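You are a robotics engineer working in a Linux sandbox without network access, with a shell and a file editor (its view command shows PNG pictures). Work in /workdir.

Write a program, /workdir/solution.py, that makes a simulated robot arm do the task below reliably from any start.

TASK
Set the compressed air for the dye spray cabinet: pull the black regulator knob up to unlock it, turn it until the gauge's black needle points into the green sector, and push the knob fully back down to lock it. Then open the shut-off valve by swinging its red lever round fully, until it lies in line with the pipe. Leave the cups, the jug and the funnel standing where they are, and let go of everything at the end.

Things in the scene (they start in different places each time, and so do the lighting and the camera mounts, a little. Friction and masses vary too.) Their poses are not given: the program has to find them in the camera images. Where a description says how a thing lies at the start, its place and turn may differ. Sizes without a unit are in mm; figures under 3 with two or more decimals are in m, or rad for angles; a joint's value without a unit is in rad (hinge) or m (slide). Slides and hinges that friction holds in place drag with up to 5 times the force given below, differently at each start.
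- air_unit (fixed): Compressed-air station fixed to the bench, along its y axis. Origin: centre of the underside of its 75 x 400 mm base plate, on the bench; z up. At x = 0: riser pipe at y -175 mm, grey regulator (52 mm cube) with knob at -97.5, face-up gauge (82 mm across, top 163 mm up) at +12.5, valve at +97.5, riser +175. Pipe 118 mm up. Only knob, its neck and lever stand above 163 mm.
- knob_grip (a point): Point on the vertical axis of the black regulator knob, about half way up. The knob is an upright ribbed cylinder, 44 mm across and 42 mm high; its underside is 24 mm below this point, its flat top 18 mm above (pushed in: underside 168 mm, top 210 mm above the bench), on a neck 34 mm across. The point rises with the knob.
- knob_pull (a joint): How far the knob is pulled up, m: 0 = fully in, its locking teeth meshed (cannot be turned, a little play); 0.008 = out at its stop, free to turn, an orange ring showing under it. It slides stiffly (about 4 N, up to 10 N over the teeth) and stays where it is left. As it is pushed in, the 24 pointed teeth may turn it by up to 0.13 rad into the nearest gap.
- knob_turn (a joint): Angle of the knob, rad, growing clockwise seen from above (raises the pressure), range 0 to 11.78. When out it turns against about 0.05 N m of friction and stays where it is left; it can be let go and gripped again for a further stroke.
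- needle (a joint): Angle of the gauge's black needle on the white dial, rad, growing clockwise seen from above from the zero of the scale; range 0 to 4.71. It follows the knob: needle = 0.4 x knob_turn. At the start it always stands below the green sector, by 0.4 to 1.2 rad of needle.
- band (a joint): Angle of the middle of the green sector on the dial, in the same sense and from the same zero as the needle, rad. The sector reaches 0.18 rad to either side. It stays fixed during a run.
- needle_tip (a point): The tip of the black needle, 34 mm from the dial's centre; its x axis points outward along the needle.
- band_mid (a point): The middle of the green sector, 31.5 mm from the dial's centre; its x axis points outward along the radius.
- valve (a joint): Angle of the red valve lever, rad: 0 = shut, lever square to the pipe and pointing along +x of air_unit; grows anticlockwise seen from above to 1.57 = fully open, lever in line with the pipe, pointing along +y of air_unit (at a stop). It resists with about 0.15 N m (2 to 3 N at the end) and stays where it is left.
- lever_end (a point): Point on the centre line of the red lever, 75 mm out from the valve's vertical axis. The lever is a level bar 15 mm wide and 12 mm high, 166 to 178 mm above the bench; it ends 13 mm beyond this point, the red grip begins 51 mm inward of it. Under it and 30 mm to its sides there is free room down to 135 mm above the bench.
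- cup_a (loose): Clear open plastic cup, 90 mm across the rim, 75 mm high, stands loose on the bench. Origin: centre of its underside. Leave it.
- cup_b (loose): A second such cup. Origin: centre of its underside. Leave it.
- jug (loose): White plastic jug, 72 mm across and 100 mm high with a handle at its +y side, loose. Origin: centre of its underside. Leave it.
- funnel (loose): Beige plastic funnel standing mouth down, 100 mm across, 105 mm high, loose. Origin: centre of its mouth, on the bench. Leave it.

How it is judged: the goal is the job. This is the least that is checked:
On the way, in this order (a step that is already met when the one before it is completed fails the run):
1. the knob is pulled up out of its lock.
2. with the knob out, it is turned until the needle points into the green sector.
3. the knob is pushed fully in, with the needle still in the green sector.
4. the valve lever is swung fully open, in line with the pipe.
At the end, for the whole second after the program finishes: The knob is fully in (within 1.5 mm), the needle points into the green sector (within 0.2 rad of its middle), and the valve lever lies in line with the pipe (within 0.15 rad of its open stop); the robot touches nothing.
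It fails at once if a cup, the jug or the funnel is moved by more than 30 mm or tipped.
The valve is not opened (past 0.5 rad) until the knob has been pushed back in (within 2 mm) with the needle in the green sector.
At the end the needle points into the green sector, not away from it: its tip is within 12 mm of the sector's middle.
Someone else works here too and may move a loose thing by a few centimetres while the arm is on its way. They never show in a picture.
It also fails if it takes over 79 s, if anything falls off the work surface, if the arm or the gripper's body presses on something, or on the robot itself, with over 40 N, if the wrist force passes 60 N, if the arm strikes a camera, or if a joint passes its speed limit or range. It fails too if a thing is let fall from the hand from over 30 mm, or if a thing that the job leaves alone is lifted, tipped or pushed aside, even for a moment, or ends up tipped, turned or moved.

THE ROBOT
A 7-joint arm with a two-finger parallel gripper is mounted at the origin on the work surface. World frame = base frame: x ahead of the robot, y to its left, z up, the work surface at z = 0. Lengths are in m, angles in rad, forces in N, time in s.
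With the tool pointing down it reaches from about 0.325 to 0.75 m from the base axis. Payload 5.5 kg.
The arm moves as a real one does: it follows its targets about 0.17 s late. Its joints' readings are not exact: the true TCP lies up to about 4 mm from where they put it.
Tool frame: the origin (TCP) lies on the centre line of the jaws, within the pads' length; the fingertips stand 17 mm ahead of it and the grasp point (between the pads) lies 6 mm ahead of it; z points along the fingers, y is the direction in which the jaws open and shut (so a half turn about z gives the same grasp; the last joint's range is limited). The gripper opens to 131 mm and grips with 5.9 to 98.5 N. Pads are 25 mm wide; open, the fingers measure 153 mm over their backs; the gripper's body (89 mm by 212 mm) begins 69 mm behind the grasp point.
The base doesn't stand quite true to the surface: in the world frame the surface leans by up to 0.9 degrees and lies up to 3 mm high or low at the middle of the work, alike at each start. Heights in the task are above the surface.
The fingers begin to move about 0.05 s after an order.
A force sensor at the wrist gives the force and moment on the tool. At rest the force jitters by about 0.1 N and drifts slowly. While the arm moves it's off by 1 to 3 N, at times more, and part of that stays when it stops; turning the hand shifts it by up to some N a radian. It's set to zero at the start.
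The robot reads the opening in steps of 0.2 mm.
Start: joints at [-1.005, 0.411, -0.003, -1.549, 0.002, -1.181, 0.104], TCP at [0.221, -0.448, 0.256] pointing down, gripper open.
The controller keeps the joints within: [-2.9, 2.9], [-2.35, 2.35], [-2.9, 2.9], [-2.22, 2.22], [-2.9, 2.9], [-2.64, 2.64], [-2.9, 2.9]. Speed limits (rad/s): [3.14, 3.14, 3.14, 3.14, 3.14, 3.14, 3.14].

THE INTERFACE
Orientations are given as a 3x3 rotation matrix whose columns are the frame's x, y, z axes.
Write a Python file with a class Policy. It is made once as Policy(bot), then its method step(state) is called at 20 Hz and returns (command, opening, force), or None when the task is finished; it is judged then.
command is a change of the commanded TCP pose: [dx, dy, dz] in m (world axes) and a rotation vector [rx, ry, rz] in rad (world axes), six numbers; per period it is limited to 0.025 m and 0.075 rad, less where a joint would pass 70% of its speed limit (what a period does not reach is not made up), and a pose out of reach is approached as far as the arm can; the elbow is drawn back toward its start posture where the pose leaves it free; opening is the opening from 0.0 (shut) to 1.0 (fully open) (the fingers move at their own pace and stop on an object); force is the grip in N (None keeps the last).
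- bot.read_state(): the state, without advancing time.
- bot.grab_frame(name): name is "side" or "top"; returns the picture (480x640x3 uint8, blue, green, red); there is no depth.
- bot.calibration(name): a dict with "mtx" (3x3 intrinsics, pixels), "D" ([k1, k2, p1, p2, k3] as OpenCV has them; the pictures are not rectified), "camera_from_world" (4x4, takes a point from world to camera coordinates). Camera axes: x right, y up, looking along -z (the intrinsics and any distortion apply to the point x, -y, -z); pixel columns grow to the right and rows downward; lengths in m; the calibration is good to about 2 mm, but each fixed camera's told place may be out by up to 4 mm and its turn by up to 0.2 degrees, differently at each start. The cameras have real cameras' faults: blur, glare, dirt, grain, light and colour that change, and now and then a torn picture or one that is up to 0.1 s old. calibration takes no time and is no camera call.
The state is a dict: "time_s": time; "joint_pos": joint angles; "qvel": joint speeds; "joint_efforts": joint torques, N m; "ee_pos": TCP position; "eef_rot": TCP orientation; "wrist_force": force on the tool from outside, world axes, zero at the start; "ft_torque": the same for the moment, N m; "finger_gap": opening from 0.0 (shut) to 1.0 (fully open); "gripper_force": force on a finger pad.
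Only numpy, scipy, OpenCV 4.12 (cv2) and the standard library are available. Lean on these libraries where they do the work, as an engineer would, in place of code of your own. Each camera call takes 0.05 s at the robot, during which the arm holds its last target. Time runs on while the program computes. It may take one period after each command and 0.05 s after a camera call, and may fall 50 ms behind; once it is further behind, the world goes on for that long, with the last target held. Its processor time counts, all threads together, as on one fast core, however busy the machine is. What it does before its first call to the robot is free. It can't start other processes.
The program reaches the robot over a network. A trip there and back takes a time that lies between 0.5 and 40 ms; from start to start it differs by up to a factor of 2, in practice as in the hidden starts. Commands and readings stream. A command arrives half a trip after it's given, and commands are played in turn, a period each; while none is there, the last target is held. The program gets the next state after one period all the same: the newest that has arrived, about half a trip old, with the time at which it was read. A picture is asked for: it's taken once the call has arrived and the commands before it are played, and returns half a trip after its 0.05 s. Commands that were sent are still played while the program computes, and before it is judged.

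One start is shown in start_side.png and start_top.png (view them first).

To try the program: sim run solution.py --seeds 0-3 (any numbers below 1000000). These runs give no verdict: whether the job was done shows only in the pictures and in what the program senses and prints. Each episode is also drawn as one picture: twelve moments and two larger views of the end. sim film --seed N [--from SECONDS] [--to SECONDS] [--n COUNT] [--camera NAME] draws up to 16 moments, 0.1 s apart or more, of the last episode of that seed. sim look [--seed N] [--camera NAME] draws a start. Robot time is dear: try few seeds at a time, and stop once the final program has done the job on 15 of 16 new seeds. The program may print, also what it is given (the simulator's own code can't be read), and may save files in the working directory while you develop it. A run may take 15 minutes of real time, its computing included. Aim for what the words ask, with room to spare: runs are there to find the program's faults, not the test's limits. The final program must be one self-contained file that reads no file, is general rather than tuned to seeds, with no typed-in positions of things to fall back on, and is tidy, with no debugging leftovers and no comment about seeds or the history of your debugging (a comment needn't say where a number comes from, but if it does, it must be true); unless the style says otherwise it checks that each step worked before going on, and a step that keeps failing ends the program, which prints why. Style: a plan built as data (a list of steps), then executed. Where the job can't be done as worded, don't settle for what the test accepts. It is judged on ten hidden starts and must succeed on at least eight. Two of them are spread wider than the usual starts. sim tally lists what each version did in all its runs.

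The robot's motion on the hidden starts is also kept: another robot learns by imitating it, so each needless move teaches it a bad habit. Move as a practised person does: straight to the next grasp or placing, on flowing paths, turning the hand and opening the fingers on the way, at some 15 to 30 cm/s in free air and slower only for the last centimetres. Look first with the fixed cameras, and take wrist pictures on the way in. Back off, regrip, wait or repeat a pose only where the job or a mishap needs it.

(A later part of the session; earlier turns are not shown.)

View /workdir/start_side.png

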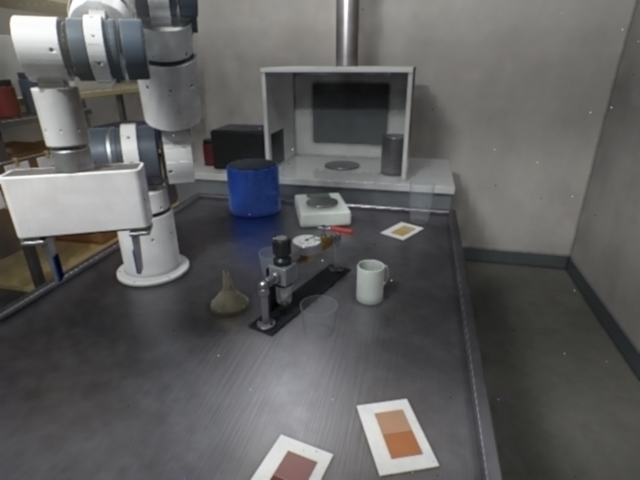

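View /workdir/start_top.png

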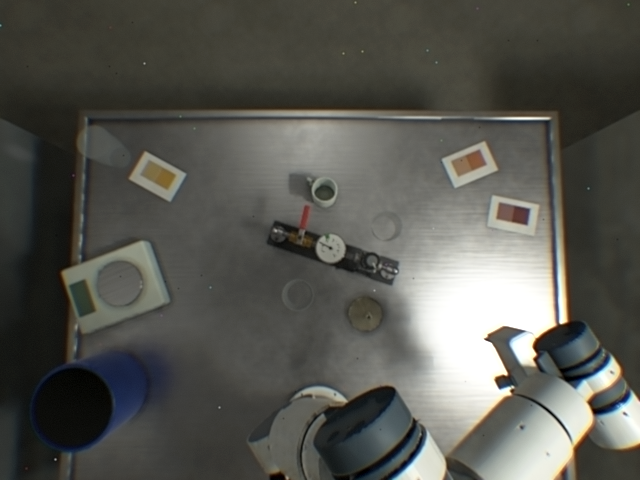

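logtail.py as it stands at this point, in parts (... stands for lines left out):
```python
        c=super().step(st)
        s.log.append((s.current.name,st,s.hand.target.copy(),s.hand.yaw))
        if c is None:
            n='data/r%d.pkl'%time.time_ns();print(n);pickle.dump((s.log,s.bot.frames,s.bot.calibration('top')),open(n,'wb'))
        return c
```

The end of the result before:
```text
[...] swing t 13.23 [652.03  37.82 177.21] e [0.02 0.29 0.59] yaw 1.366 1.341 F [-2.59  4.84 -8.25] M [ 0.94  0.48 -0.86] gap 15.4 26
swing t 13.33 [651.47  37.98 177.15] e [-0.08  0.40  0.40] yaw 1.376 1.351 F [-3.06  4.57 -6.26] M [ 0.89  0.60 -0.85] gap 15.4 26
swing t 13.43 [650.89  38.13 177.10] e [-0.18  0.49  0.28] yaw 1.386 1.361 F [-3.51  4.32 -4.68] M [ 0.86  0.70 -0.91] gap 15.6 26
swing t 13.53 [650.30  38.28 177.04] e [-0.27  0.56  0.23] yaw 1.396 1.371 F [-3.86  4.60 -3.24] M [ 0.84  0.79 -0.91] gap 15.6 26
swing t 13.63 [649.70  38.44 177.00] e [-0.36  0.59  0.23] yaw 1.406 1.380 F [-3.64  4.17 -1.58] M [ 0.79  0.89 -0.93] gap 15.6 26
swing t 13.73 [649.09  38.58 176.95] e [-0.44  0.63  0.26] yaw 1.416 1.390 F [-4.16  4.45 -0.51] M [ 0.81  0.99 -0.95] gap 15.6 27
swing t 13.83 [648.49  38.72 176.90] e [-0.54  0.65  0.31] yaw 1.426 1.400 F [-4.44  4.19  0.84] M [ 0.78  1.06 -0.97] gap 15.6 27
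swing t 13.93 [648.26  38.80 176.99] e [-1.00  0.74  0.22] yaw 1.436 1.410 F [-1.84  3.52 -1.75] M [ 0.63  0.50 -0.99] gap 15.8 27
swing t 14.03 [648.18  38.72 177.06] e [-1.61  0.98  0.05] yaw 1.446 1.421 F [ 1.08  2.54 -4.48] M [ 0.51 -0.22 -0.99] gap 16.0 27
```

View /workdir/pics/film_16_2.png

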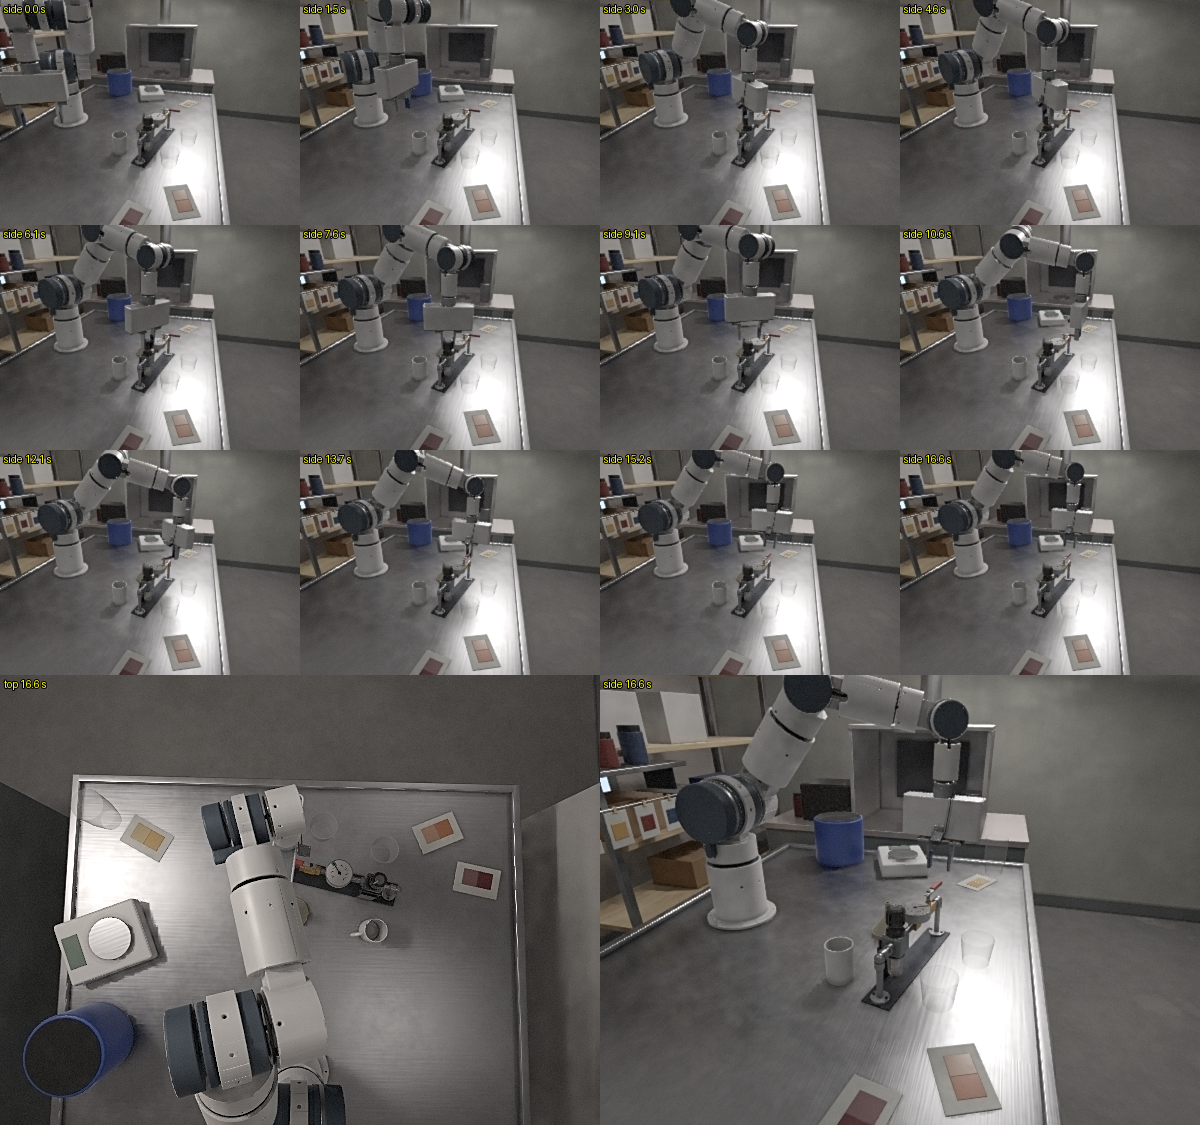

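```bash
cd /workdir; python3 - <<'E'
s=open('solution.py').read()
head=s[:s.index('class Hand:')]
a=head.index('# Motion (m');b=head.index('UP = np')
head=head[:a]+'''# Motion (m, rad, s).
TRAVEL_SPEED, TURN_SPEED = 0.28, 1.35
KNOB_SPEED, SWING_SPEED = 1.1, 1.2
SLIDE_SPEED, SLIDE_CREEP, SWING_CREEP = 0.012, 0.004, 0.16
ARCH_Z, CLEAR_Z = 0.275, 0.240  # TCP heights: of the arch's guide points; with fingertips above the knob
KNOB_OPENING, LEVER_OPENING = 0.100, 0.056
LEVER_GRIP_RADIUS = 0.073
NEEDLE_TOLERANCE = 0.13

# Contact (N, N m).
LIGHT_GRIP, KNOB_GRIP, LEVER_GRIP = 7.0, 30.0, 15.0
GIVE, FORCE_SLACK = 0.0005, 2.0  # the hand yields at GIVE m/s per N beyond the slack
TWIST_GIVE, TWIST_SLACK = 0.5, 0.1  # and about the vertical at TWIST_GIVE rad/s per N m
STOP_FORCE, STOP_MOMENT = 5.0, 0.25  # rise over the sliding drag that tells of an end stop
BUMP_FORCE, SLIDE_FORCE_LIMIT, FORCE_LIMIT, TWIST_LIMIT = 15.0, 38.0, 46.0, 0.8

'''+head[b:]
head=head.replace('''def find_band(''','''def hub_contrast(picture, dial):
    """How much darker the needle's hub is than the dial round it."""
    face = picture.sample(picture.light, polar_grid(dial, ROUND[::20], np.array([0.011])))
    return np.median(face) - picture.sample(picture.light, dial[None])[0]


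def find_band(''')
head=head.replace('ROUND = np.linspace(-np.pi, np.pi, 720, endpoint=False)\n\n\n','').replace('LEVEL = np.eye(3)[:2]\n','LEVEL = np.eye(3)[:2]\nROUND = np.linspace(-np.pi, np.pi, 720, endpoint=False)\n')
head=head.replace('from collections import namedtuple','from collections import Counter, namedtuple')
body='''class Hand:
    """The downward-pointing gripper. Its moves are generators that yield one command a period."""

    def __init__(self, state):
        self.state = state
        self.target, self.yaw = self.position, self.actual_yaw
        self.rotation = np.array(state["eef_rot"], float)
        self.width, self.grip_force = self.gap, LIGHT_GRIP
        self.tare()

    @property
    def position(self):
        return np.array(self.state["ee_pos"], float)

    @property
    def actual_yaw(self):
        return np.arctan2(self.state["eef_rot"][1][0], self.state["eef_rot"][0][0])

    @property
    def jaw(self):
        """The direction in which the fingers open."""
        return heading(self.actual_yaw + np.pi / 2)

    @property
    def gap(self):
        return self.state["finger_gap"] * MAX_OPENING

    @property
    def force(self):
        return self.state["wrist_force"] - self.zero_force

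    @property
    def twist(self):
        return self.state["ft_torque"][2] - self.zero_twist

    def tare(self):
        self.zero_force = np.array(self.state["wrist_force"], float)
        self.zero_twist = self.state["ft_torque"][2]

    def command(self, target, yaw):
        rotation = rot_z(yaw) @ np.diag([1.0, -1.0, -1.0])
        change = np.append(target - self.target, Rotation.from_matrix(rotation @ self.rotation.T).as_rotvec())
        self.target, self.yaw, self.rotation = np.array(target, float), yaw, rotation
        return change, min(self.width / MAX_OPENING, 1.0), self.grip_force

    def give(self, axes, slack=FORCE_SLACK):
        """This period's shift that yields to the wrist force along the given axes."""
        axes = np.atleast_2d(axes)
        return GIVE * PERIOD * beyond(axes @ self.force, slack) @ axes

    def travel(self, goal, yaw, width, within=0.004):
        """Arch over the station to a goal, turning the hand and setting the fingers on the way."""
        start, start_yaw = self.target, self.yaw
        over = [[*p[:2], max(p[2], ARCH_Z)] for p in (start, start, goal, goal)]
        if np.linalg.norm((goal - start)[:2]) < 0.02:
            over = np.linspace(start, goal, 6)[1:5]
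        curve = BSpline([0] * 6 + [1] * 6, np.vstack([start, over, goal]), 5)
        u = np.linspace(0, 1, 200)
        length = np.append(0, np.cumsum(np.linalg.norm(np.diff(curve(u), axis=0), axis=1)))
        duration = max(length[-1] / TRAVEL_SPEED, abs(yaw - start_yaw) / TURN_SPEED) + 0.55
        along, turned = progress(duration, 0.4, 0.7), progress(duration - 0.2, 0.35, 0.35)
        self.tare()
        for i in range(len(along) + 30):
            require(np.linalg.norm(self.force) < BUMP_FORCE, "the hand ran into something")
            if i >= len(along) and np.linalg.norm(self.position - goal) < within:
                return
            if width > self.width or self.position[2] > CLEAR_Z:
                self.width = width
            yield self.command(curve(np.interp(share_at(along, i) * length[-1], length, u)),
                               start_yaw + (yaw - start_yaw) * share_at(turned, i))
        raise StepFailed("the hand did not arrive")

    def grasp(self, size, force):
        """Close lightly on a fixed thing, move onto its middle, then grip with the given force."""
        self.width, self.grip_force = 0.0, LIGHT_GRIP
        for i in range(50):
            if i < 2:
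                self.tare()
            push, spare = self.force @ self.jaw, self.gap - size
            if spare < 0.001 and self.state["gripper_force"] > 0.6 * LIGHT_GRIP:
                break
            shift = 0.0
            if abs(push) > 4.0:
                # One finger touches: the middle lies half the spare opening towards it.
                shift = (self.position - self.target) @ self.jaw + np.sign(push) * spare / 2
            yield self.command(self.target + np.clip(shift, -0.004, 0.004) * self.jaw, self.yaw)
        require(abs(self.gap - size) < 0.004, f"the fingers closed to {self.gap * 1000:.0f} mm")
        self.grip_force = force
        yield self.command(self.target + self.give(LEVEL), self.yaw)

    def release(self, width):
        """Open the fingers and take back the lead that the target has over the loaded arm."""
        self.width = max(width, self.width)
        lead, yaw_lead = self.target - self.position, wrap(self.yaw - self.actual_yaw)
        periods = int(max(3, np.linalg.norm(lead) / 0.015, abs(yaw_lead) / 0.05))
        for _ in range(periods):
            yield self.command(self.target - lead / periods, self.yaw - yaw_lead / periods)
        for _ in range(20):
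            if self.gap > width - 0.025:
                return
            yield self.command(self.target, self.yaw)


class Job:
    """What is known about the station, and the actions of the plan."""

    def __init__(self, bot, hand):
        self.bot, self.hand = bot, hand
        self.home = hand.target, hand.yaw
        self.dial = self.knob = self.pivot = None  # places as the camera has them
        self.offset = np.zeros(3)  # from there to where the hand finds them
        self.yaw = self.band = self.lever = None  # world directions
        self.shortfall = None  # of the needle, below the middle of the green
        self.clear_view = None  # contrasts of hub, needle and green with nothing in the way
        self.knob_grip = KNOB_GRIP
        self.knob_locked = True
        self.turned = 0.0  # by the knob since it left its lock

    def look(self):
        return Picture([self.bot.grab_frame("top") for _ in range(3)], self.bot.calibration("top"))

    def survey(self):
        picture = self.look()
        fits = []
        for guess, yaw in station_guesses(picture):
            dial, dial_quality = fit_dial(picture, guess)
            yaw, plate_quality = fit_plate(picture, dial, yaw)
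            fits.append((dial_quality + plate_quality, dial, wrap(yaw)))
        quality, self.dial, self.yaw = max(fits, key=lambda fit: fit[0])
        require(quality > 0.6, "the station is not to be seen")
        pipe = heading(self.yaw + np.pi / 2)
        self.knob = self.dial + (KNOB_Y - DIAL_Y) * pipe + (KNOB_Z - DIAL_Z) * UP
        self.pivot = self.dial + (VALVE_Y - DIAL_Y) * pipe + (LEVER_Z - DIAL_Z) * UP
        self.read_station(picture)
        print(f"station at ({self.dial[0]:.3f}, {self.dial[1]:.3f}), yaw {self.yaw:.2f}; "
              f"needle {self.shortfall:.2f} rad below the middle of the green")

    def read_station(self, picture=None):
        picture = picture or self.look()
        needle, needle_contrast = find_needle(picture, self.dial)
        band, band_contrast = find_band(picture, self.dial)
        lever, lever_contrast = find_lever(picture, self.pivot)
        require(needle_contrast > 0.05 and band_contrast > 0.015, "the gauge cannot be read")
        require(lever_contrast > 0.06, "the lever is not to be seen")
        self.band, self.shortfall = band, wrap(needle - band)
        self.lever = self.yaw + wrap(lever - self.yaw)
        self.clear_view = np.array([hub_contrast(picture, self.dial), needle_contrast, band_contrast])

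    def knob_turn(self):
        """The clockwise turn still needed, ending on a whole tooth so that the lock meshes again."""
        return TOOTH * np.round((self.turned + self.shortfall / NEEDLE_PER_KNOB) / TOOTH) - self.turned

    def lever_yaw(self):
        """Of the two hand yaws that fit the lever, the one that keeps the wrist nearer mid-range."""
        left = self.yaw + VALVE_OPEN - self.lever
        mid_range = np.arctan2(self.pivot[1], self.pivot[0]) - left / 2
        return mid_range + wrap(2 * (self.lever - mid_range)) / 2

    def reach_knob(self):
        # The knob is round, so the hand's turn towards the lever is shared between both journeys.
        turn = self.knob_turn()
        yaw = self.hand.yaw + 0.62 * (self.lever_yaw() + turn - self.hand.yaw)
        bearing = np.arctan2(self.knob[1], self.knob[0])
        yaw = np.clip(yaw, bearing - WRIST_RANGE + max(turn, 0), bearing + WRIST_RANGE + min(turn, 0))
        yield from self.hand.travel(self.knob + self.offset + GRASP_AHEAD * UP, yaw, KNOB_OPENING)

    def grip_knob(self):
        yield from self.hand.grasp(KNOB_WIDTH, self.knob_grip)

    def slide_knob(self, sense, least, top_speed):
        """Slide the knob up (+1) or down (-1) by at least `least` to its stop; returns the stroke."""
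        hand = self.hand
        start, strokes, drags = hand.position[2], [], []
        for _ in range(160):
            stroke, load = sense * (hand.position[2] - start), -sense * hand.force[2]
            strokes.append(stroke)
            stalled = len(strokes) > 2 and stroke - strokes[-3] < 0.0002
            if 0.001 < stroke < KNOB_TRAVEL - 0.002 and not stalled:
                drags.append(load)
            if stroke > least and stalled and drags and load > np.median(drags) + STOP_FORCE:
                return stroke
            if load > SLIDE_FORCE_LIMIT:
                require(stroke > least, f"the knob jammed after {stroke * 1000:.1f} mm")
                return stroke
            if stroke > KNOB_TRAVEL + 0.003:
                self.knob_grip = min(1.5 * self.knob_grip, 70.0)
                raise StepFailed("the fingers slipped on the knob")
            speed = np.clip(2.0 * (KNOB_TRAVEL - stroke), SLIDE_CREEP, top_speed)
            speed *= np.clip((SLIDE_FORCE_LIMIT - load) / 20.0, 0.3, 1.0)
            meshing = TWIST_GIVE * PERIOD * beyond(hand.twist, TWIST_SLACK)
            yield hand.command(hand.target + hand.give(LEVEL) + sense * speed * PERIOD * UP, hand.yaw + meshing)
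        raise StepFailed("the knob's stop was not felt")

    def pull_knob(self):
        # Taking hold may lift the knob a little; after a mishap it may be out already.
        least, top_speed = (0.004, SLIDE_SPEED) if self.knob_locked else (-np.inf, SLIDE_CREEP)
        self.knob_locked = False
        stroke = yield from self.slide_knob(+1, least, top_speed)
        print(f"knob pulled up {stroke * 1000:.1f} mm to its stop")

    def turn_knob(self):
        hand, turn = self.hand, self.knob_turn()
        shares = np.append(progress(abs(turn) / KNOB_SPEED + 0.4, 0.4, 0.4), [1.0] * 3)
        start_yaw, last_yaw, clock = hand.yaw, hand.actual_yaw, 0.0
        jaws, misses = [], []
        for _ in range(3 * len(shares)):
            moved, last_yaw = wrap(last_yaw - hand.actual_yaw), hand.actual_yaw
            self.turned += moved
            self.shortfall -= NEEDLE_PER_KNOB * moved
            jaws.append(hand.jaw)
            misses.append((hand.position - self.knob) @ hand.jaw)
            require(abs(hand.twist) < TWIST_LIMIT, "the knob does not turn")
            require(np.linalg.norm(hand.force) < FORCE_LIMIT, "the knob binds")
            if clock >= len(shares):
                break
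            # A knob held off the middle of the pads drags the hand round a small circle: allow it time.
            clock += np.clip((26.0 - np.linalg.norm(hand.force[:2])) / 14.0, 0.2, 1.0)
            share = np.interp(clock, np.arange(len(shares) + 1), np.append(0.0, shares))
            yield hand.command(hand.target + hand.give(LEVEL) + hand.give(UP, 10.0), start_yaw - share * turn)
        require(clock >= len(shares), "the knob binds")
        require(abs(hand.gap - KNOB_WIDTH) < 0.004, "the knob slipped out of the fingers")
        # The knob's axis lay midway between the fingers at every yaw, which fixes its place.
        self.offset = np.linalg.lstsq(jaws, misses, rcond=0.1)[0]

    def push_knob(self):
        stroke = yield from self.slide_knob(-1, KNOB_TRAVEL - 0.0007, SLIDE_SPEED)
        self.knob_locked, self.turned = True, 0.0
        print(f"knob pushed in {stroke * 1000:.1f} mm to its stop")

    def release_knob(self):
        yield from self.hand.release(KNOB_OPENING)

    def reach_lever(self):
        radii = np.linspace(LEVER_GRIP_RADIUS, 0.045, 10)
        places = self.pivot + self.offset + radii[:, None] * heading(self.lever)
        in_reach = np.linalg.norm(places[:, :2], axis=1) < REACH
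        place = places[in_reach.argmax() if in_reach.any() else -1]
        # The gauge is read while the hand comes down the last centimetre.
        yield from self.hand.travel(place + GRASP_AHEAD * UP, self.lever_yaw(), LEVER_OPENING, within=0.012)

    def check_gauge(self):
        """Read the needle past the arm; where the arm hides it, go by the turn that the wrist made."""
        picture = self.look()
        needle, needle_contrast = find_needle(picture, self.dial)
        band, band_contrast = find_band(picture, self.dial)
        view = np.array([hub_contrast(picture, self.dial), needle_contrast, band_contrast]) / self.clear_view
        print('view', view, self.clear_view, wrap(band - self.band), self.shortfall, self.offset)
        shortfall = wrap(needle - self.band)
        green_in_view = view[2] > 0.35 and abs(wrap(band - self.band)) < 0.1
        if min(view[:2]) > 0.4 and (green_in_view or abs(shortfall) < NEEDLE_TOLERANCE):
            self.shortfall, source = shortfall, "seen"
        else:
            source = "hidden by the arm, reckoned"
        report = f"needle {source} {-self.shortfall:+.2f} rad from the middle of the green"
        require(abs(self.shortfall) < NEEDLE_TOLERANCE, report)
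        print(report)

    def grip_lever(self):
        yield from self.hand.grasp(LEVER_WIDTH, LEVER_GRIP)

    def swing_lever(self):
        hand, pivot = self.hand, self.pivot + self.offset
        radius = np.linalg.norm((hand.position - pivot)[:2])
        start_yaw, sweep = hand.yaw, self.yaw + VALVE_OPEN - self.lever
        shares = progress(abs(sweep) / SWING_SPEED + 0.5, 0.35, 0.65)
        swung, lefts, drags = 0.0, [], []
        for i in range(len(shares) + 80):
            arm = hand.position - pivot
            lever = np.arctan2(arm[1], arm[0])
            left = wrap(self.yaw + VALVE_OPEN - lever)
            moment = -(hand.twist + np.cross(arm, hand.force)[2])
            lefts.append(left)
            stalled = len(lefts) > 2 and lefts[-3] - left < 0.004
            if 0.12 < left < 0.7 and not stalled:
                drags.append(moment)
            if left < 0.12 and stalled and moment > np.median(drags or [0.8]) + STOP_MOMENT:
                require(abs(hand.gap - LEVER_WIDTH) < 0.008, "the lever slipped out of the fingers")
                print(f"lever at its stop, {-left:+.2f} rad from the line of the pipe")
                return
            require(left > -0.25, "the valve's stop was not felt")
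            require(np.linalg.norm(hand.force) < FORCE_LIMIT, "the lever binds")
            ahead = max(swung + SWING_CREEP * PERIOD, (sweep - 0.03) * share_at(shares, i))
            arc = radius * (heading(self.lever + ahead) - heading(self.lever + swung))
            swung = ahead
            yield hand.command(hand.target + arc + hand.give(heading(lever), 4.0) + 0.4 * hand.give(UP, 8.0),
                               start_yaw + min(swung, sweep + 0.05))
        raise StepFailed("the valve's stop was not reached")

    def leave(self):
        """Let go and lift the fingers clear."""
        hand = self.hand
        yield from hand.release(min(hand.gap + 0.04, MAX_OPENING))
        yield from hand.travel(hand.target + 0.05 * UP, hand.yaw, hand.width, within=0.012)

    def withdraw(self):
        """Go back to where the arm leaves the camera's view free."""
        yield from self.hand.travel(*self.home, KNOB_OPENING)


# A step that fails has its recovery actions run; the plan then goes on from the step named by `resume`.
Step = namedtuple("Step", "name action recovery resume")

BACK_OFF = (Job.leave, Job.withdraw)
LOOK_AGAIN = BACK_OFF + (Job.read_station,)
ATTEMPTS = 3

PLAN = [
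    Step("survey", Job.survey, (), "survey"),
    Step("reach the knob", Job.reach_knob, BACK_OFF, "survey"),
    Step("grip the knob", Job.grip_knob, BACK_OFF, "survey"),
    Step("pull the knob", Job.pull_knob, (Job.release_knob,), "reach the knob"),
    Step("turn the knob", Job.turn_knob, LOOK_AGAIN, "reach the knob"),
    Step("push the knob", Job.push_knob, (Job.release_knob,), "reach the knob"),
    Step("release the knob", Job.release_knob, (), "release the knob"),
    Step("reach the lever", Job.reach_lever, LOOK_AGAIN, "reach the lever"),
    Step("check the gauge", Job.check_gauge, (), "reach the knob"),
    Step("grip the lever", Job.grip_lever, LOOK_AGAIN, "reach the lever"),
    Step("swing the lever", Job.swing_lever, LOOK_AGAIN, "reach the lever"),
    Step("leave the lever", Job.leave, (), "leave the lever"),
    Step("confirm the gauge", Job.check_gauge, (), "confirm the gauge"),
]


def perform(action, job):
    """Run an action: one that moves the arm yields commands, one that only looks returns None."""
    yield from action(job) or ()


class Policy:
    def __init__(self, bot):
        self.bot = bot
        self.hand = self.commands = None

    def step(self, state):
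        if self.hand is None:
            self.hand = Hand(state)
            self.commands = self.execute(Job(self.bot, self.hand))
        self.hand.state = state
        return next(self.commands, None)

    def execute(self, job):
        names = [step.name for step in PLAN]
        index, recovery, failures = 0, (), Counter()
        while index < len(PLAN):
            step = PLAN[index]
            try:
                for action in recovery + (step.action,):
                    yield from perform(action, job)
                index, recovery = index + 1, ()
            except StepFailed as reason:
                failures[step.name] += 1
                if failures[step.name] >= ATTEMPTS:
                    print(f"giving up: '{step.name}' failed {ATTEMPTS} times; last because {reason}")
                    yield from self.hand.release(KNOB_OPENING)
                    return
                print(f"'{step.name}' failed: {reason}; trying again")
                index, recovery = names.index(step.resume), step.recovery
        print("done: pressure set, knob locked, valve open")
'''
head=head.replace('''def beyond(''','''def share_at(shares, period):
    return shares[min(period, len(shares) - 1)]


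def beyond(''')
open('solution.py','w').write(head+body)
E
cat > logtail.py <<'E'

import pickle,time
_P=Policy;_perform=perform;_cur=['']
def perform(a,j):
    _cur[0]=a.__name__
    yield from _perform(a,j)
class _Bot:
    def __init__(s,b): s.b=b;s.frames=[]
    def grab_frame(s,n):
        f=s.b.grab_frame(n);s.frames.append(f);return f
    def __getattr__(s,n): return getattr(s.b,n)
class Policy(_P):
    def __init__(s,b): super().__init__(_Bot(b));s.log=[]
    def step(s,st):
        c=super().step(st)
        s.log.append((_cur[0],st,s.hand.target.copy(),s.hand.yaw))
        if c is None:
            pk={}
            for t,x,_,_ in s.log: pk[t]=max(pk.get(t,0),round(float(np.linalg.norm(x['wrist_force']))))
            print(pk)
            n='data/r%d.pkl'%time.time_ns();print(n);pickle.dump((s.log,s.bot.frames,s.bot.calibration('top')),open(n,'wb'))
        return c
E
cat solution.py logtail.py > dev.py; sim run dev.py --seeds 1,3,4,5 | tee out.txt; python3 show.py $(grep -o 'data/r.*pkl' out.txt|head -1) 2 grip pull turn push swing
```

```text
seed 1: ran (15.21 s, 0.09 s of it while the program computed)
  peaks (forces smoothed over 0.04 s; joint_speed as a share of its limit): {'wrist_N': 26.11, 'joint_speed': 0.33}
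  printed:
    station at (0.507, -0.079), yaw 0.09; needle 0.82 rad below the middle of the green
    knob pulled up 8.0 mm to its stop
    knob pushed in 8.3 mm to its stop
    view [1.0609132  1.1616356  0.95174026] [1.0365944  0.2834876  0.11532472] 0.0 -0.013583769964783011 [ 0.00633678 -0.00691482  0.        ]
    needle seen -0.00 rad from the middle of the green
    lever at its stop, -0.00 rad from the line of the pipe
    view [1.1152549 1.5417321 1.0420222] [1.0365944  0.2834876  0.11532472] 0.0 0.0 [ 0.00633678 -0.00691482  0.        ]
    needle seen -0.00 rad from the middle of the green
    done: pressure set, knob locked, valve open
    {'reach_knob': 3, 'grip_knob': 20, 'pull_knob': 17, 'turn_knob': 26, 'push_knob': 17, 'release_knob': 19, 'reach_lever': 3, 'grip_lever': 4, 'swing_lever': 26, 'leave': 27, 'check_gauge': 2}
    data/r1799213914821508303.pkl
seed 3: ran (15.01 s, 0.09 s of it while the program computed)
  peaks (forces smoothed over 0.04 s; joint_speed as a share of its limit): {'wrist_N': 24.65, 'joint_speed': 0.32}
  printed:
    station at (0.490, 0.046), yaw 0.06; needle 0.76 rad below the middle of the green
    knob pulled up 8.2 mm to its stop
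    knob pushed in 8.3 mm to its stop
    view [1.0822841 1.2965554 1.2522146] [1.0225992  0.31831643 0.11322504] 0.0 0.03171455089665988 [0.00189023 0.00172207 0.        ]
    needle seen +0.01 rad from the middle of the green
    lever at its stop, +0.00 rad from the line of the pipe
    view [1.0147332 0.9497827 0.9835905] [1.0225992  0.31831643 0.11322504] 0.0 -0.008726646259971993 [0.00189023 0.00172207 0.        ]
    needle seen -0.00 rad from the middle of the green
    done: pressure set, knob locked, valve open
    {'reach_knob': 3, 'grip_knob': 7, 'pull_knob': 17, 'turn_knob': 25, 'push_knob': 16, 'release_knob': 20, 'reach_lever': 3, 'grip_lever': 4, 'swing_lever': 25, 'leave': 23, 'check_gauge': 1}
    data/r1799213914595613292.pkl
seed 4: ran (15.0 s, 0.09 s of it while the program computed)
  peaks (forces smoothed over 0.04 s; joint_speed as a share of its limit): {'wrist_N': 25.13, 'joint_speed': 0.32}
  printed:
    station at (0.583, 0.124), yaw -0.29; needle 0.56 rad below the middle of the green
    knob pulled up 8.2 mm to its stop
    knob pushed in 8.5 mm to its stop
    view [0.97886324 1.8280314  1.0053319 ] [0.83292437 0.2751926  0.11506592] 0.017453292519943542 0.04143169541435109 [0.00556613 0.00120772 0.        ]
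    needle seen -0.01 rad from the middle of the green
    lever at its stop, -0.00 rad from the line of the pipe
    view [0.96653306 1.632749   1.0200561 ] [0.83292437 0.2751926  0.11506592] 0.017453292519943542 0.008726646259971993 [0.00556613 0.00120772 0.        ]
    needle seen -0.01 rad from the middle of the green
    done: pressure set, knob locked, valve open
    {'reach_knob': 3, 'grip_knob': 7, 'pull_knob': 16, 'turn_knob': 24, 'push_knob': 20, 'release_knob': 26, 'reach_lever': 3, 'grip_lever': 5, 'swing_lever': 26, 'leave': 13, 'check_gauge': 1}
    data/r1799213914890100532.pkl
seed 5: ran (16.07 s, 0.08 s of it while the program computed)
  peaks (forces smoothed over 0.04 s; joint_speed as a share of its limit): {'wrist_N': 23.65, 'joint_speed': 0.32}
  printed:
    station at (0.557, 0.144), yaw -0.03; needle 0.80 rad below the middle of the green
    knob pulled up 7.6 mm to its stop
    knob pushed in 8.3 mm to its stop
    view [1.0707814  1.127953   0.93915474] [0.9127097  0.30080658 0.09186041] 0.008726646259971549 -0.02937932671601677 [0.00431125 0.00076844 0.        ]
    needle seen -0.02 rad from the middle of the green
    lever at its stop, +0.02 rad from the line of the pipe
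    view [1.0443887 1.2592956 0.8670837] [0.9127097  0.30080658 0.09186041] 0.0 0.017453292519943098 [0.00431125 0.00076844 0.        ]
    needle seen -0.03 rad from the middle of the green
    done: pressure set, knob locked, valve open
    {'reach_knob': 3, 'grip_knob': 11, 'pull_knob': 12, 'turn_knob': 16, 'push_knob': 10, 'release_knob': 13, 'reach_lever': 3, 'grip_lever': 5, 'swing_lever': 26, 'leave': 10, 'check_gauge': 1}
    data/r1799213913507340403.pkl
seed 1 drawn, picture: /workdir/pics/film_20_1.png
seed 3 drawn, picture: /workdir/pics/film_20_3.png
seed 4 drawn, picture: /workdir/pics/film_20_4.png
seed 5 drawn, picture: /workdir/pics/film_20_5.png
4 run
grip_kn 2.66 [ 513.89 -189.25  198.82] e [ 2.40  1.11 -0.82] yaw 0.946 0.947 F [-0.16  1.24  0.20] M [ 0.05 -0.00  0.04] gap 100.1 0
grip_kn 2.76 [ 513.73 -188.69  198.05] e [ 2.56  0.55 -0.05] yaw 0.946 0.947 F [-0.38  1.17  0.19] M [ 0.02  0.00 -0.00] gap 87.2 0
grip_kn 2.86 [ 514.61 -188.78  198.29] e [ 1.69  0.64 -0.29] yaw 0.946 0.946 F [-0.20  1.48 -0.37] M [ 0.03 -0.01  0.02] gap 65.0 0
grip_kn 2.96 [ 518.35 -191.40  198.78] e [ 4.43 -1.42 -0.78] yaw 0.946 0.946 F [10.60 -8.35 -9.43] M [-2.05 -2.43 -0.00] gap 53.9 7
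grip_kn 3.06 [ 519.97 -192.45  198.83] e [ 3.24 -0.67 -0.83] yaw 0.946 0.945 F [  8.94  -9.87 -11.94] M [-2.40 -1.94 -0.07] gap 50.0 7
pull_kn 3.16 [ 522.61 -194.44  198.73] e [ 0.88  1.01 -0.13] yaw 0.946 0.945 F [ 3.56 -2.94  0.30] M [-0.76 -0.65  0.03] gap 43.6 30
pull_kn 3.26 [ 522.75 -194.55  198.68] e [0.75 1.09 1.12] yaw 0.946 0.945 F [ 0.17 -0.28  4.61] M [-0.23  0.12  0.01] gap 43.6 30
pull_kn 3.36 [ 522.76 -194.55  198.74] e [0.75 1.05 2.26] yaw 0.946 0.945 F [ 1.08 -2.04 -2.46] M [-0.74 -0.28 -0.00] gap 43.6 30
pull_kn 3.46 [ 522.75 -194.53  198.86] e [0.89 0.83 3.34] yaw 0.946 0.945 F [  3.93  -5.15 -12.79] M [-1.43 -0.95 -0.00] gap 43.6 30
pull_kn 3.56 [ 522.75 -194.52  199.76] e [1.02 0.61 3.64] yaw 0.946 0.945 F [  3.73  -4.70 -13.07] M [-1.37 -0.89 -0.01] gap 43.6 30
pull_kn 3.66 [ 522.75 -194.54  200.90] e [1.15 0.44 3.69] yaw 0.946 0.945 F [  3.26  -4.28 -13.25] M [-1.28 -0.80 -0.00] gap 43.6 30
pull_kn 3.76 [ 522.75 -194.56  202.00] e [1.26 0.30 3.58] yaw 0.946 0.945 F [  3.05  -3.73 -13.30] M [-1.16 -0.76 -0.02] gap 43.6 30
pull_kn 3.86 [ 522.74 -194.58  203.08] e [1.35 0.17 3.29] yaw 0.946 0.945 F [  2.64  -3.00 -13.12] M [-1.07 -0.66 -0.03] gap 43.6 30
pull_kn 3.96 [ 522.74 -194.60  204.03] e [1.42 0.08 2.92] yaw 0.946 0.945 F [  2.12  -2.73 -12.95] M [-0.98 -0.59 -0.02] gap 43.6 30
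pull_kn 4.06 [ 522.72 -194.61  205.05] e [ 1.51 -0.01  2.32] yaw 0.946 0.946 F [  2.36  -2.29 -12.93] M [-0.90 -0.57 -0.01] gap 43.6 30
pull_kn 4.16 [ 522.70 -194.64  206.14] e [ 1.57 -0.06  1.64] yaw 0.946 0.946 F [  1.46  -1.98 -12.80] M [-0.76 -0.42 -0.02] gap 43.6 30
pull_kn 4.26 [ 522.71 -194.63  206.65] e [ 1.60 -0.14  1.53] yaw 0.946 0.946 F [  1.78  -2.48 -16.63] M [-0.83 -0.49 -0.01] gap 43.6 30
turn_kn 4.36 [ 522.73 -194.63  206.73] e [ 1.66 -0.25  0.90] yaw 0.941 0.946 F [  2.45  -2.58 -22.00] M [-0.98 -0.66 -0.01] gap 43.6 30
turn_kn 4.46 [ 522.71 -194.65  206.78] e [ 1.75 -0.35  0.08] yaw 0.906 0.945 F [  2.57  -2.93 -25.70] M [-0.99 -0.78  0.00] gap 43.6 30
turn_kn 4.56 [ 522.74 -194.68  206.78] e [ 1.80 -0.41 -0.71] yaw 0.833 0.938 F [  2.07  -1.78 -25.18] M [-0.75 -0.58  0.10] gap 43.6 30
turn_kn 4.66 [ 522.78 -194.73  206.74] e [ 1.77 -0.40 -1.30] yaw 0.731 0.903 F [  1.04  -0.82 -21.32] M [-0.36 -0.23  0.07] gap 43.6 30
turn_kn 4.76 [ 522.82 -194.77  206.68] e [ 1.73 -0.35 -1.57] yaw 0.624 0.837 F [ -0.40   0.36 -14.48] M [-0.02  0.16  0.08] gap 43.6 30
turn_kn 4.86 [ 522.89 -194.82  206.62] e [ 1.66 -0.30 -1.55] yaw 0.517 0.748 F [-2.17  1.84 -8.81] M [0.24 0.58 0.11] gap 43.6 30
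turn_kn 4.96 [ 522.94 -194.84  206.59] e [ 1.57 -0.28 -1.52] yaw 0.409 0.647 F [-3.38  0.99 -6.88] M [0.29 0.70 0.10] gap 43.6 30
turn_kn 5.06 [ 522.98 -194.88  206.59] e [ 1.46 -0.23 -1.51] yaw 0.302 0.542 F [-3.51  1.49 -5.63] M [0.26 0.71 0.08] gap 43.6 30
turn_kn 5.16 [ 523.03 -194.93  206.59] e [ 1.38 -0.19 -1.51] yaw 0.194 0.435 F [-2.93  0.50 -5.55] M [0.22 0.68 0.10] gap 43.6 30
turn_kn 5.26 [ 523.05 -194.97  206.59] e [ 1.32 -0.15 -1.51] yaw 0.087 0.328 F [-2.89  1.22 -6.35] M [0.17 0.64 0.09] gap 43.6 30
turn_kn 5.36 [ 523.08 -195.02  206.58] e [ 1.26 -0.12 -1.50] yaw -0.020 0.221 F [-2.68 -0.23 -5.75] M [0.12 0.62 0.08] gap 43.6 30
turn_kn 5.46 [ 523.11 -195.08  206.59] e [ 1.18 -0.08 -1.51] yaw -0.128 0.114 F [-2.55 -0.19 -5.89] M [0.07 0.58 0.06] gap 43.6 30
turn_kn 5.56 [ 523.14 -195.12  206.59] e [ 1.13 -0.06 -1.51] yaw -0.235 0.006 F [-1.66 -0.50 -5.61] M [0.03 0.54 0.10] gap 43.6 30
turn_kn 5.66 [ 523.16 -195.18  206.58] e [ 1.07 -0.03 -1.51] yaw -0.343 -0.101 F [-2.44 -0.68 -5.99] M [-0.01  0.49  0.12] gap 43.6 30
turn_kn 5.76 [ 523.19 -195.23  206.59] e [ 0.99 -0.02 -1.51] yaw -0.450 -0.209 F [-2.70 -0.74 -6.21] M [-0.07  0.45  0.08] gap 43.6 30
turn_kn 5.86 [ 523.20 -195.31  206.59] e [ 0.93  0.00 -1.51] yaw -0.557 -0.316 F [-2.39 -1.49 -6.06] M [-0.10  0.40  0.07] gap 43.6 30
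turn_kn 5.96 [ 523.22 -195.36  206.58] e [ 0.84 -0.00 -1.51] yaw -0.665 -0.423 F [-2.98 -1.54 -6.35] M [-0.13  0.38  0.08] gap 43.6 30
turn_kn 6.06 [ 523.22 -195.44  206.59] e [ 0.79  0.00 -1.51] yaw -0.772 -0.531 F [-2.21 -2.10 -5.71] M [-0.17  0.32  0.09] gap 43.6 30
turn_kn 6.16 [ 523.23 -195.52  206.59] e [ 0.72  0.02 -1.51] yaw -0.880 -0.638 F [-2.16 -1.72 -6.48] M [-0.20  0.27  0.08] gap 43.6 30
turn_kn 6.26 [ 523.24 -195.59  206.59] e [ 0.65  0.02 -1.51] yaw -0.986 -0.745 F [-2.69 -1.53 -5.75] M [-0.25  0.21  0.08] gap 43.6 30
turn_kn 6.36 [ 523.23 -195.67  206.58] e [ 0.59  0.02 -1.50] yaw -1.076 -0.853 F [-2.81 -1.88 -6.34] M [-0.28  0.17  0.09] gap 43.6 30
turn_kn 6.46 [ 523.22 -195.75  206.58] e [ 0.53  0.01 -1.50] yaw -1.130 -0.956 F [-2.95 -2.20 -6.11] M [-0.29  0.15  0.09] gap 43.6 30
turn_kn 6.56 [ 523.22 -195.82  206.57] e [ 0.47 -0.01 -1.50] yaw -1.148 -1.043 F [-2.77 -1.84 -5.21] M [-0.30  0.13  0.08] gap 43.6 30
turn_kn 6.66 [ 523.21 -195.87  206.56] e [ 0.41 -0.04 -1.48] yaw -1.148 -1.101 F [-3.18 -2.06 -4.98] M [-0.27  0.10  0.06] gap 43.6 30
turn_kn 6.76 [ 523.21 -195.89  206.57] e [ 0.32 -0.11 -1.50] yaw -1.148 -1.131 F [-3.03 -1.96 -4.90] M [-0.29  0.10  0.07] gap 43.6 30
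push_kn 6.86 [ 523.27 -195.96  206.50] e [ 0.14 -0.11 -2.63] yaw -1.148 -1.144 F [-5.00 -0.12  0.50] M [0.05 0.63 0.07] gap 43.6 30
push_kn 6.96 [ 523.31 -195.97  205.90] e [-0.07 -0.11 -3.22] yaw -1.148 -1.146 F [-5.11  0.89 11.74] M [0.29 0.55 0.06] gap 43.6 30
push_kn 7.06 [ 523.31 -196.00  205.05] e [-0.19 -0.09 -3.57] yaw -1.148 -1.148 F [-4.57  1.02 11.55] M [0.42 0.49 0.08] gap 43.6 30
push_kn 7.16 [ 523.30 -196.00  204.01] e [-0.29 -0.08 -3.68] yaw -1.148 -1.148 F [-4.32  1.28 11.33] M [0.46 0.39 0.05] gap 43.6 30
push_kn 7.26 [ 523.28 -196.01  202.87] e [-0.37 -0.08 -3.46] yaw -1.148 -1.149 F [-4.14  0.98 11.63] M [0.49 0.33 0.06] gap 43.6 30
push_kn 7.36 [ 523.27 -196.00  201.76] e [-0.46 -0.09 -3.04] yaw -1.148 -1.149 F [-4.16  0.89 11.94] M [0.46 0.26 0.05] gap 43.6 30
push_kn 7.46 [ 523.26 -196.01  200.84] e [-0.53 -0.10 -2.62] yaw -1.148 -1.149 F [-3.60  0.97 12.24] M [0.48 0.22 0.04] gap 43.6 30
push_kn 7.56 [ 523.25 -196.02  200.15] e [-0.59 -0.08 -2.33] yaw -1.148 -1.149 F [-3.61  1.11 12.19] M [0.50 0.19 0.05] gap 43.6 30
push_kn 7.66 [ 523.24 -196.02  199.65] e [-0.66 -0.09 -2.23] yaw -1.148 -1.149 F [-3.91  1.34 13.08] M [0.55 0.17 0.06] gap 43.6 30
push_kn 7.76 [ 523.23 -196.02  199.26] e [-0.71 -0.08 -2.24] yaw -1.148 -1.149 F [-3.27  1.21 12.91] M [0.57 0.15 0.05] gap 43.6 30
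push_kn 7.86 [ 523.22 -196.02  198.89] e [-0.75 -0.08 -2.28] yaw -1.148 -1.149 F [-3.04  1.46 13.14] M [0.60 0.14 0.04] gap 43.6 30
push_kn 7.96 [ 523.21 -196.01  198.53] e [-0.79 -0.08 -2.31] yaw -1.148 -1.149 F [-3.07  1.48 13.21] M [0.59 0.10 0.03] gap 43.6 30
push_kn 8.06 [ 523.21 -196.03  198.29] e [-0.85 -0.05 -2.47] yaw -1.148 -1.149 F [-3.56  2.31 16.22] M [0.74 0.19 0.04] gap 43.6 30
grip_le 10.06 [578.22   7.90 185.82] e [-0.09 -0.43 -7.82] yaw 0.113 0.106 F [ 0.81  1.93 -0.34] M [ 0.12 -0.02  0.01] gap 56.0 0
grip_le 10.33 [577.98   6.15 179.76] e [ 0.15  1.32 -1.76] yaw 0.113 0.114 F [ 0.53  0.64 -0.05] M [ 0.02 -0.01  0.01] gap 52.2 0
grip_le 10.43 [577.29   6.63 178.98] e [ 0.84  0.83 -0.98] yaw 0.113 0.114 F [0.44 0.89 0.58] M [ 0.03 -0.01  0.03] gap 32.5 0
grip_le 10.53 [576.71   7.06 178.33] e [ 1.42  0.40 -0.33] yaw 0.113 0.113 F [0.96 1.62 3.64] M [ 0.21 -0.03 -0.15] gap 15.2 7
swing_l 10.63 [576.68   7.15 178.23] e [ 1.30  1.45 -0.23] yaw 0.129 0.113 F [3.04 2.71 7.18] M [ 0.48 -0.49 -0.23] gap 15.0 15
swing_l 10.73 [576.69   7.18 178.25] e [ 0.90  4.09 -0.25] yaw 0.167 0.116 F [2.86 2.34 7.09] M [ 0.46 -0.46 -0.29] gap 15.2 15
swing_l 10.83 [576.58   8.08 178.23] e [-0.39  9.67 -0.23] yaw 0.260 0.129 F [2.82 2.87 6.80] M [ 0.52 -0.50 -0.31] gap 15.2 15
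swing_l 10.93 [576.39   9.89 178.16] e [-2.78 15.72 -0.15] yaw 0.375 0.166 F [0.00 4.86 9.02] M [ 1.01  0.15 -0.51] gap 15.2 15
swing_l 11.03 [575.82  13.70 177.53] e [-5.72 19.46  0.75] yaw 0.492 0.240 F [-0.85  3.44 25.69] M [ 0.79  0.31 -0.48] gap 15.6 16
swing_l 11.13 [573.97  21.14 177.52] e [-8.22 19.12  1.10] yaw 0.608 0.344 F [-0.28  4.22 24.04] M [ 0.74  0.24 -0.46] gap 15.6 15
swing_l 11.23 [571.05  28.91 177.60] e [-10.45  17.89   1.29] yaw 0.725 0.456 F [ 1.44  4.57 20.33] M [ 0.79 -0.20 -0.41] gap 15.6 15
swing_l 11.33 [567.19  36.47 177.65] e [-12.45  16.24   1.43] yaw 0.841 0.571 F [ 2.80  5.90 16.78] M [ 0.89 -0.54 -0.37] gap 15.4 15
swing_l 11.43 [562.42  43.58 177.67] e [-14.16  14.34   1.53] yaw 0.958 0.688 F [ 3.28  5.20 12.94] M [ 1.04 -0.80 -0.32] gap 15.4 15
swing_l 11.53 [556.82  50.10 177.67] e [-15.55  12.29   1.60] yaw 1.074 0.804 F [ 4.57  5.71 11.17] M [ 1.21 -0.97 -0.30] gap 15.4 15
swing_l 11.63 [550.50  55.89 177.67] e [-16.66  10.16   1.65] yaw 1.191 0.921 F [4.11 7.16 9.23] M [ 1.38 -1.05 -0.24] gap 15.4 15
swing_l 11.73 [543.55  60.89 177.62] e [-17.49   7.95   1.69] yaw 1.307 1.038 F [4.99 7.65 7.41] M [ 1.51 -1.05 -0.21] gap 15.2 15
swing_l 11.83 [536.09  65.00 177.58] e [-17.51   5.68   1.74] yaw 1.416 1.155 F [4.51 8.55 7.19] M [ 1.66 -1.00 -0.17] gap 15.2 15
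swing_l 11.93 [528.26  68.14 177.54] e [-15.99   3.49   1.77] yaw 1.506 1.270 F [4.11 9.22 5.53] M [ 1.82 -0.84 -0.15] gap 15.2 15
swing_l 12.03 [520.78  70.20 177.51] e [-13.08   1.87   1.81] yaw 1.571 1.378 F [ 3.55 10.74  3.17] M [ 2.14 -0.69 -0.17] gap 15.2 15
swing_l 12.13 [514.37  71.28 177.51] e [-9.37  1.15  1.81] yaw 1.609 1.471 F [ 1.73 13.26  0.53] M [ 2.59 -0.45 -0.16] gap 15.2 15
swing_l 12.23 [509.22  71.80 177.46] e [-5.51  0.90  1.85] yaw 1.627 1.541 F [0.71 9.82 0.13] M [ 1.76 -0.35 -0.14] gap 15.2 15
swing_l 12.33 [505.67  72.01 177.37] e [-3.11  0.62  1.94] yaw 1.643 1.589 F [1.07 0.90 0.19] M [-0.00 -0.35 -0.11] gap 15.2 15
swing_l 12.43 [503.76  71.98 177.34] e [-2.34  0.55  1.97] yaw 1.659 1.617 F [0.66 1.35 0.80] M [ 0.11 -0.31 -0.11] gap 15.2 15
swing_l 12.53 [501.94  71.92 177.48] e [-1.66  0.51  1.84] yaw 1.675 1.637 F [ 1.41  1.16 -4.93] M [ 0.01 -0.57 -0.06] gap 15.0 15
swing_l 12.63 [500.26  71.83 177.66] e [-1.11  0.46  1.62] yaw 1.691 1.655 F [  2.52   0.77 -11.27] M [-0.09 -0.85  0.01] gap 15.0 15
swing_l 12.73 [499.42  71.78 177.93] e [-1.41  0.37  1.17] yaw 1.707 1.670 F [  6.24  -0.27 -19.97] M [-0.30 -1.68 -0.16] gap 15.0 15
```

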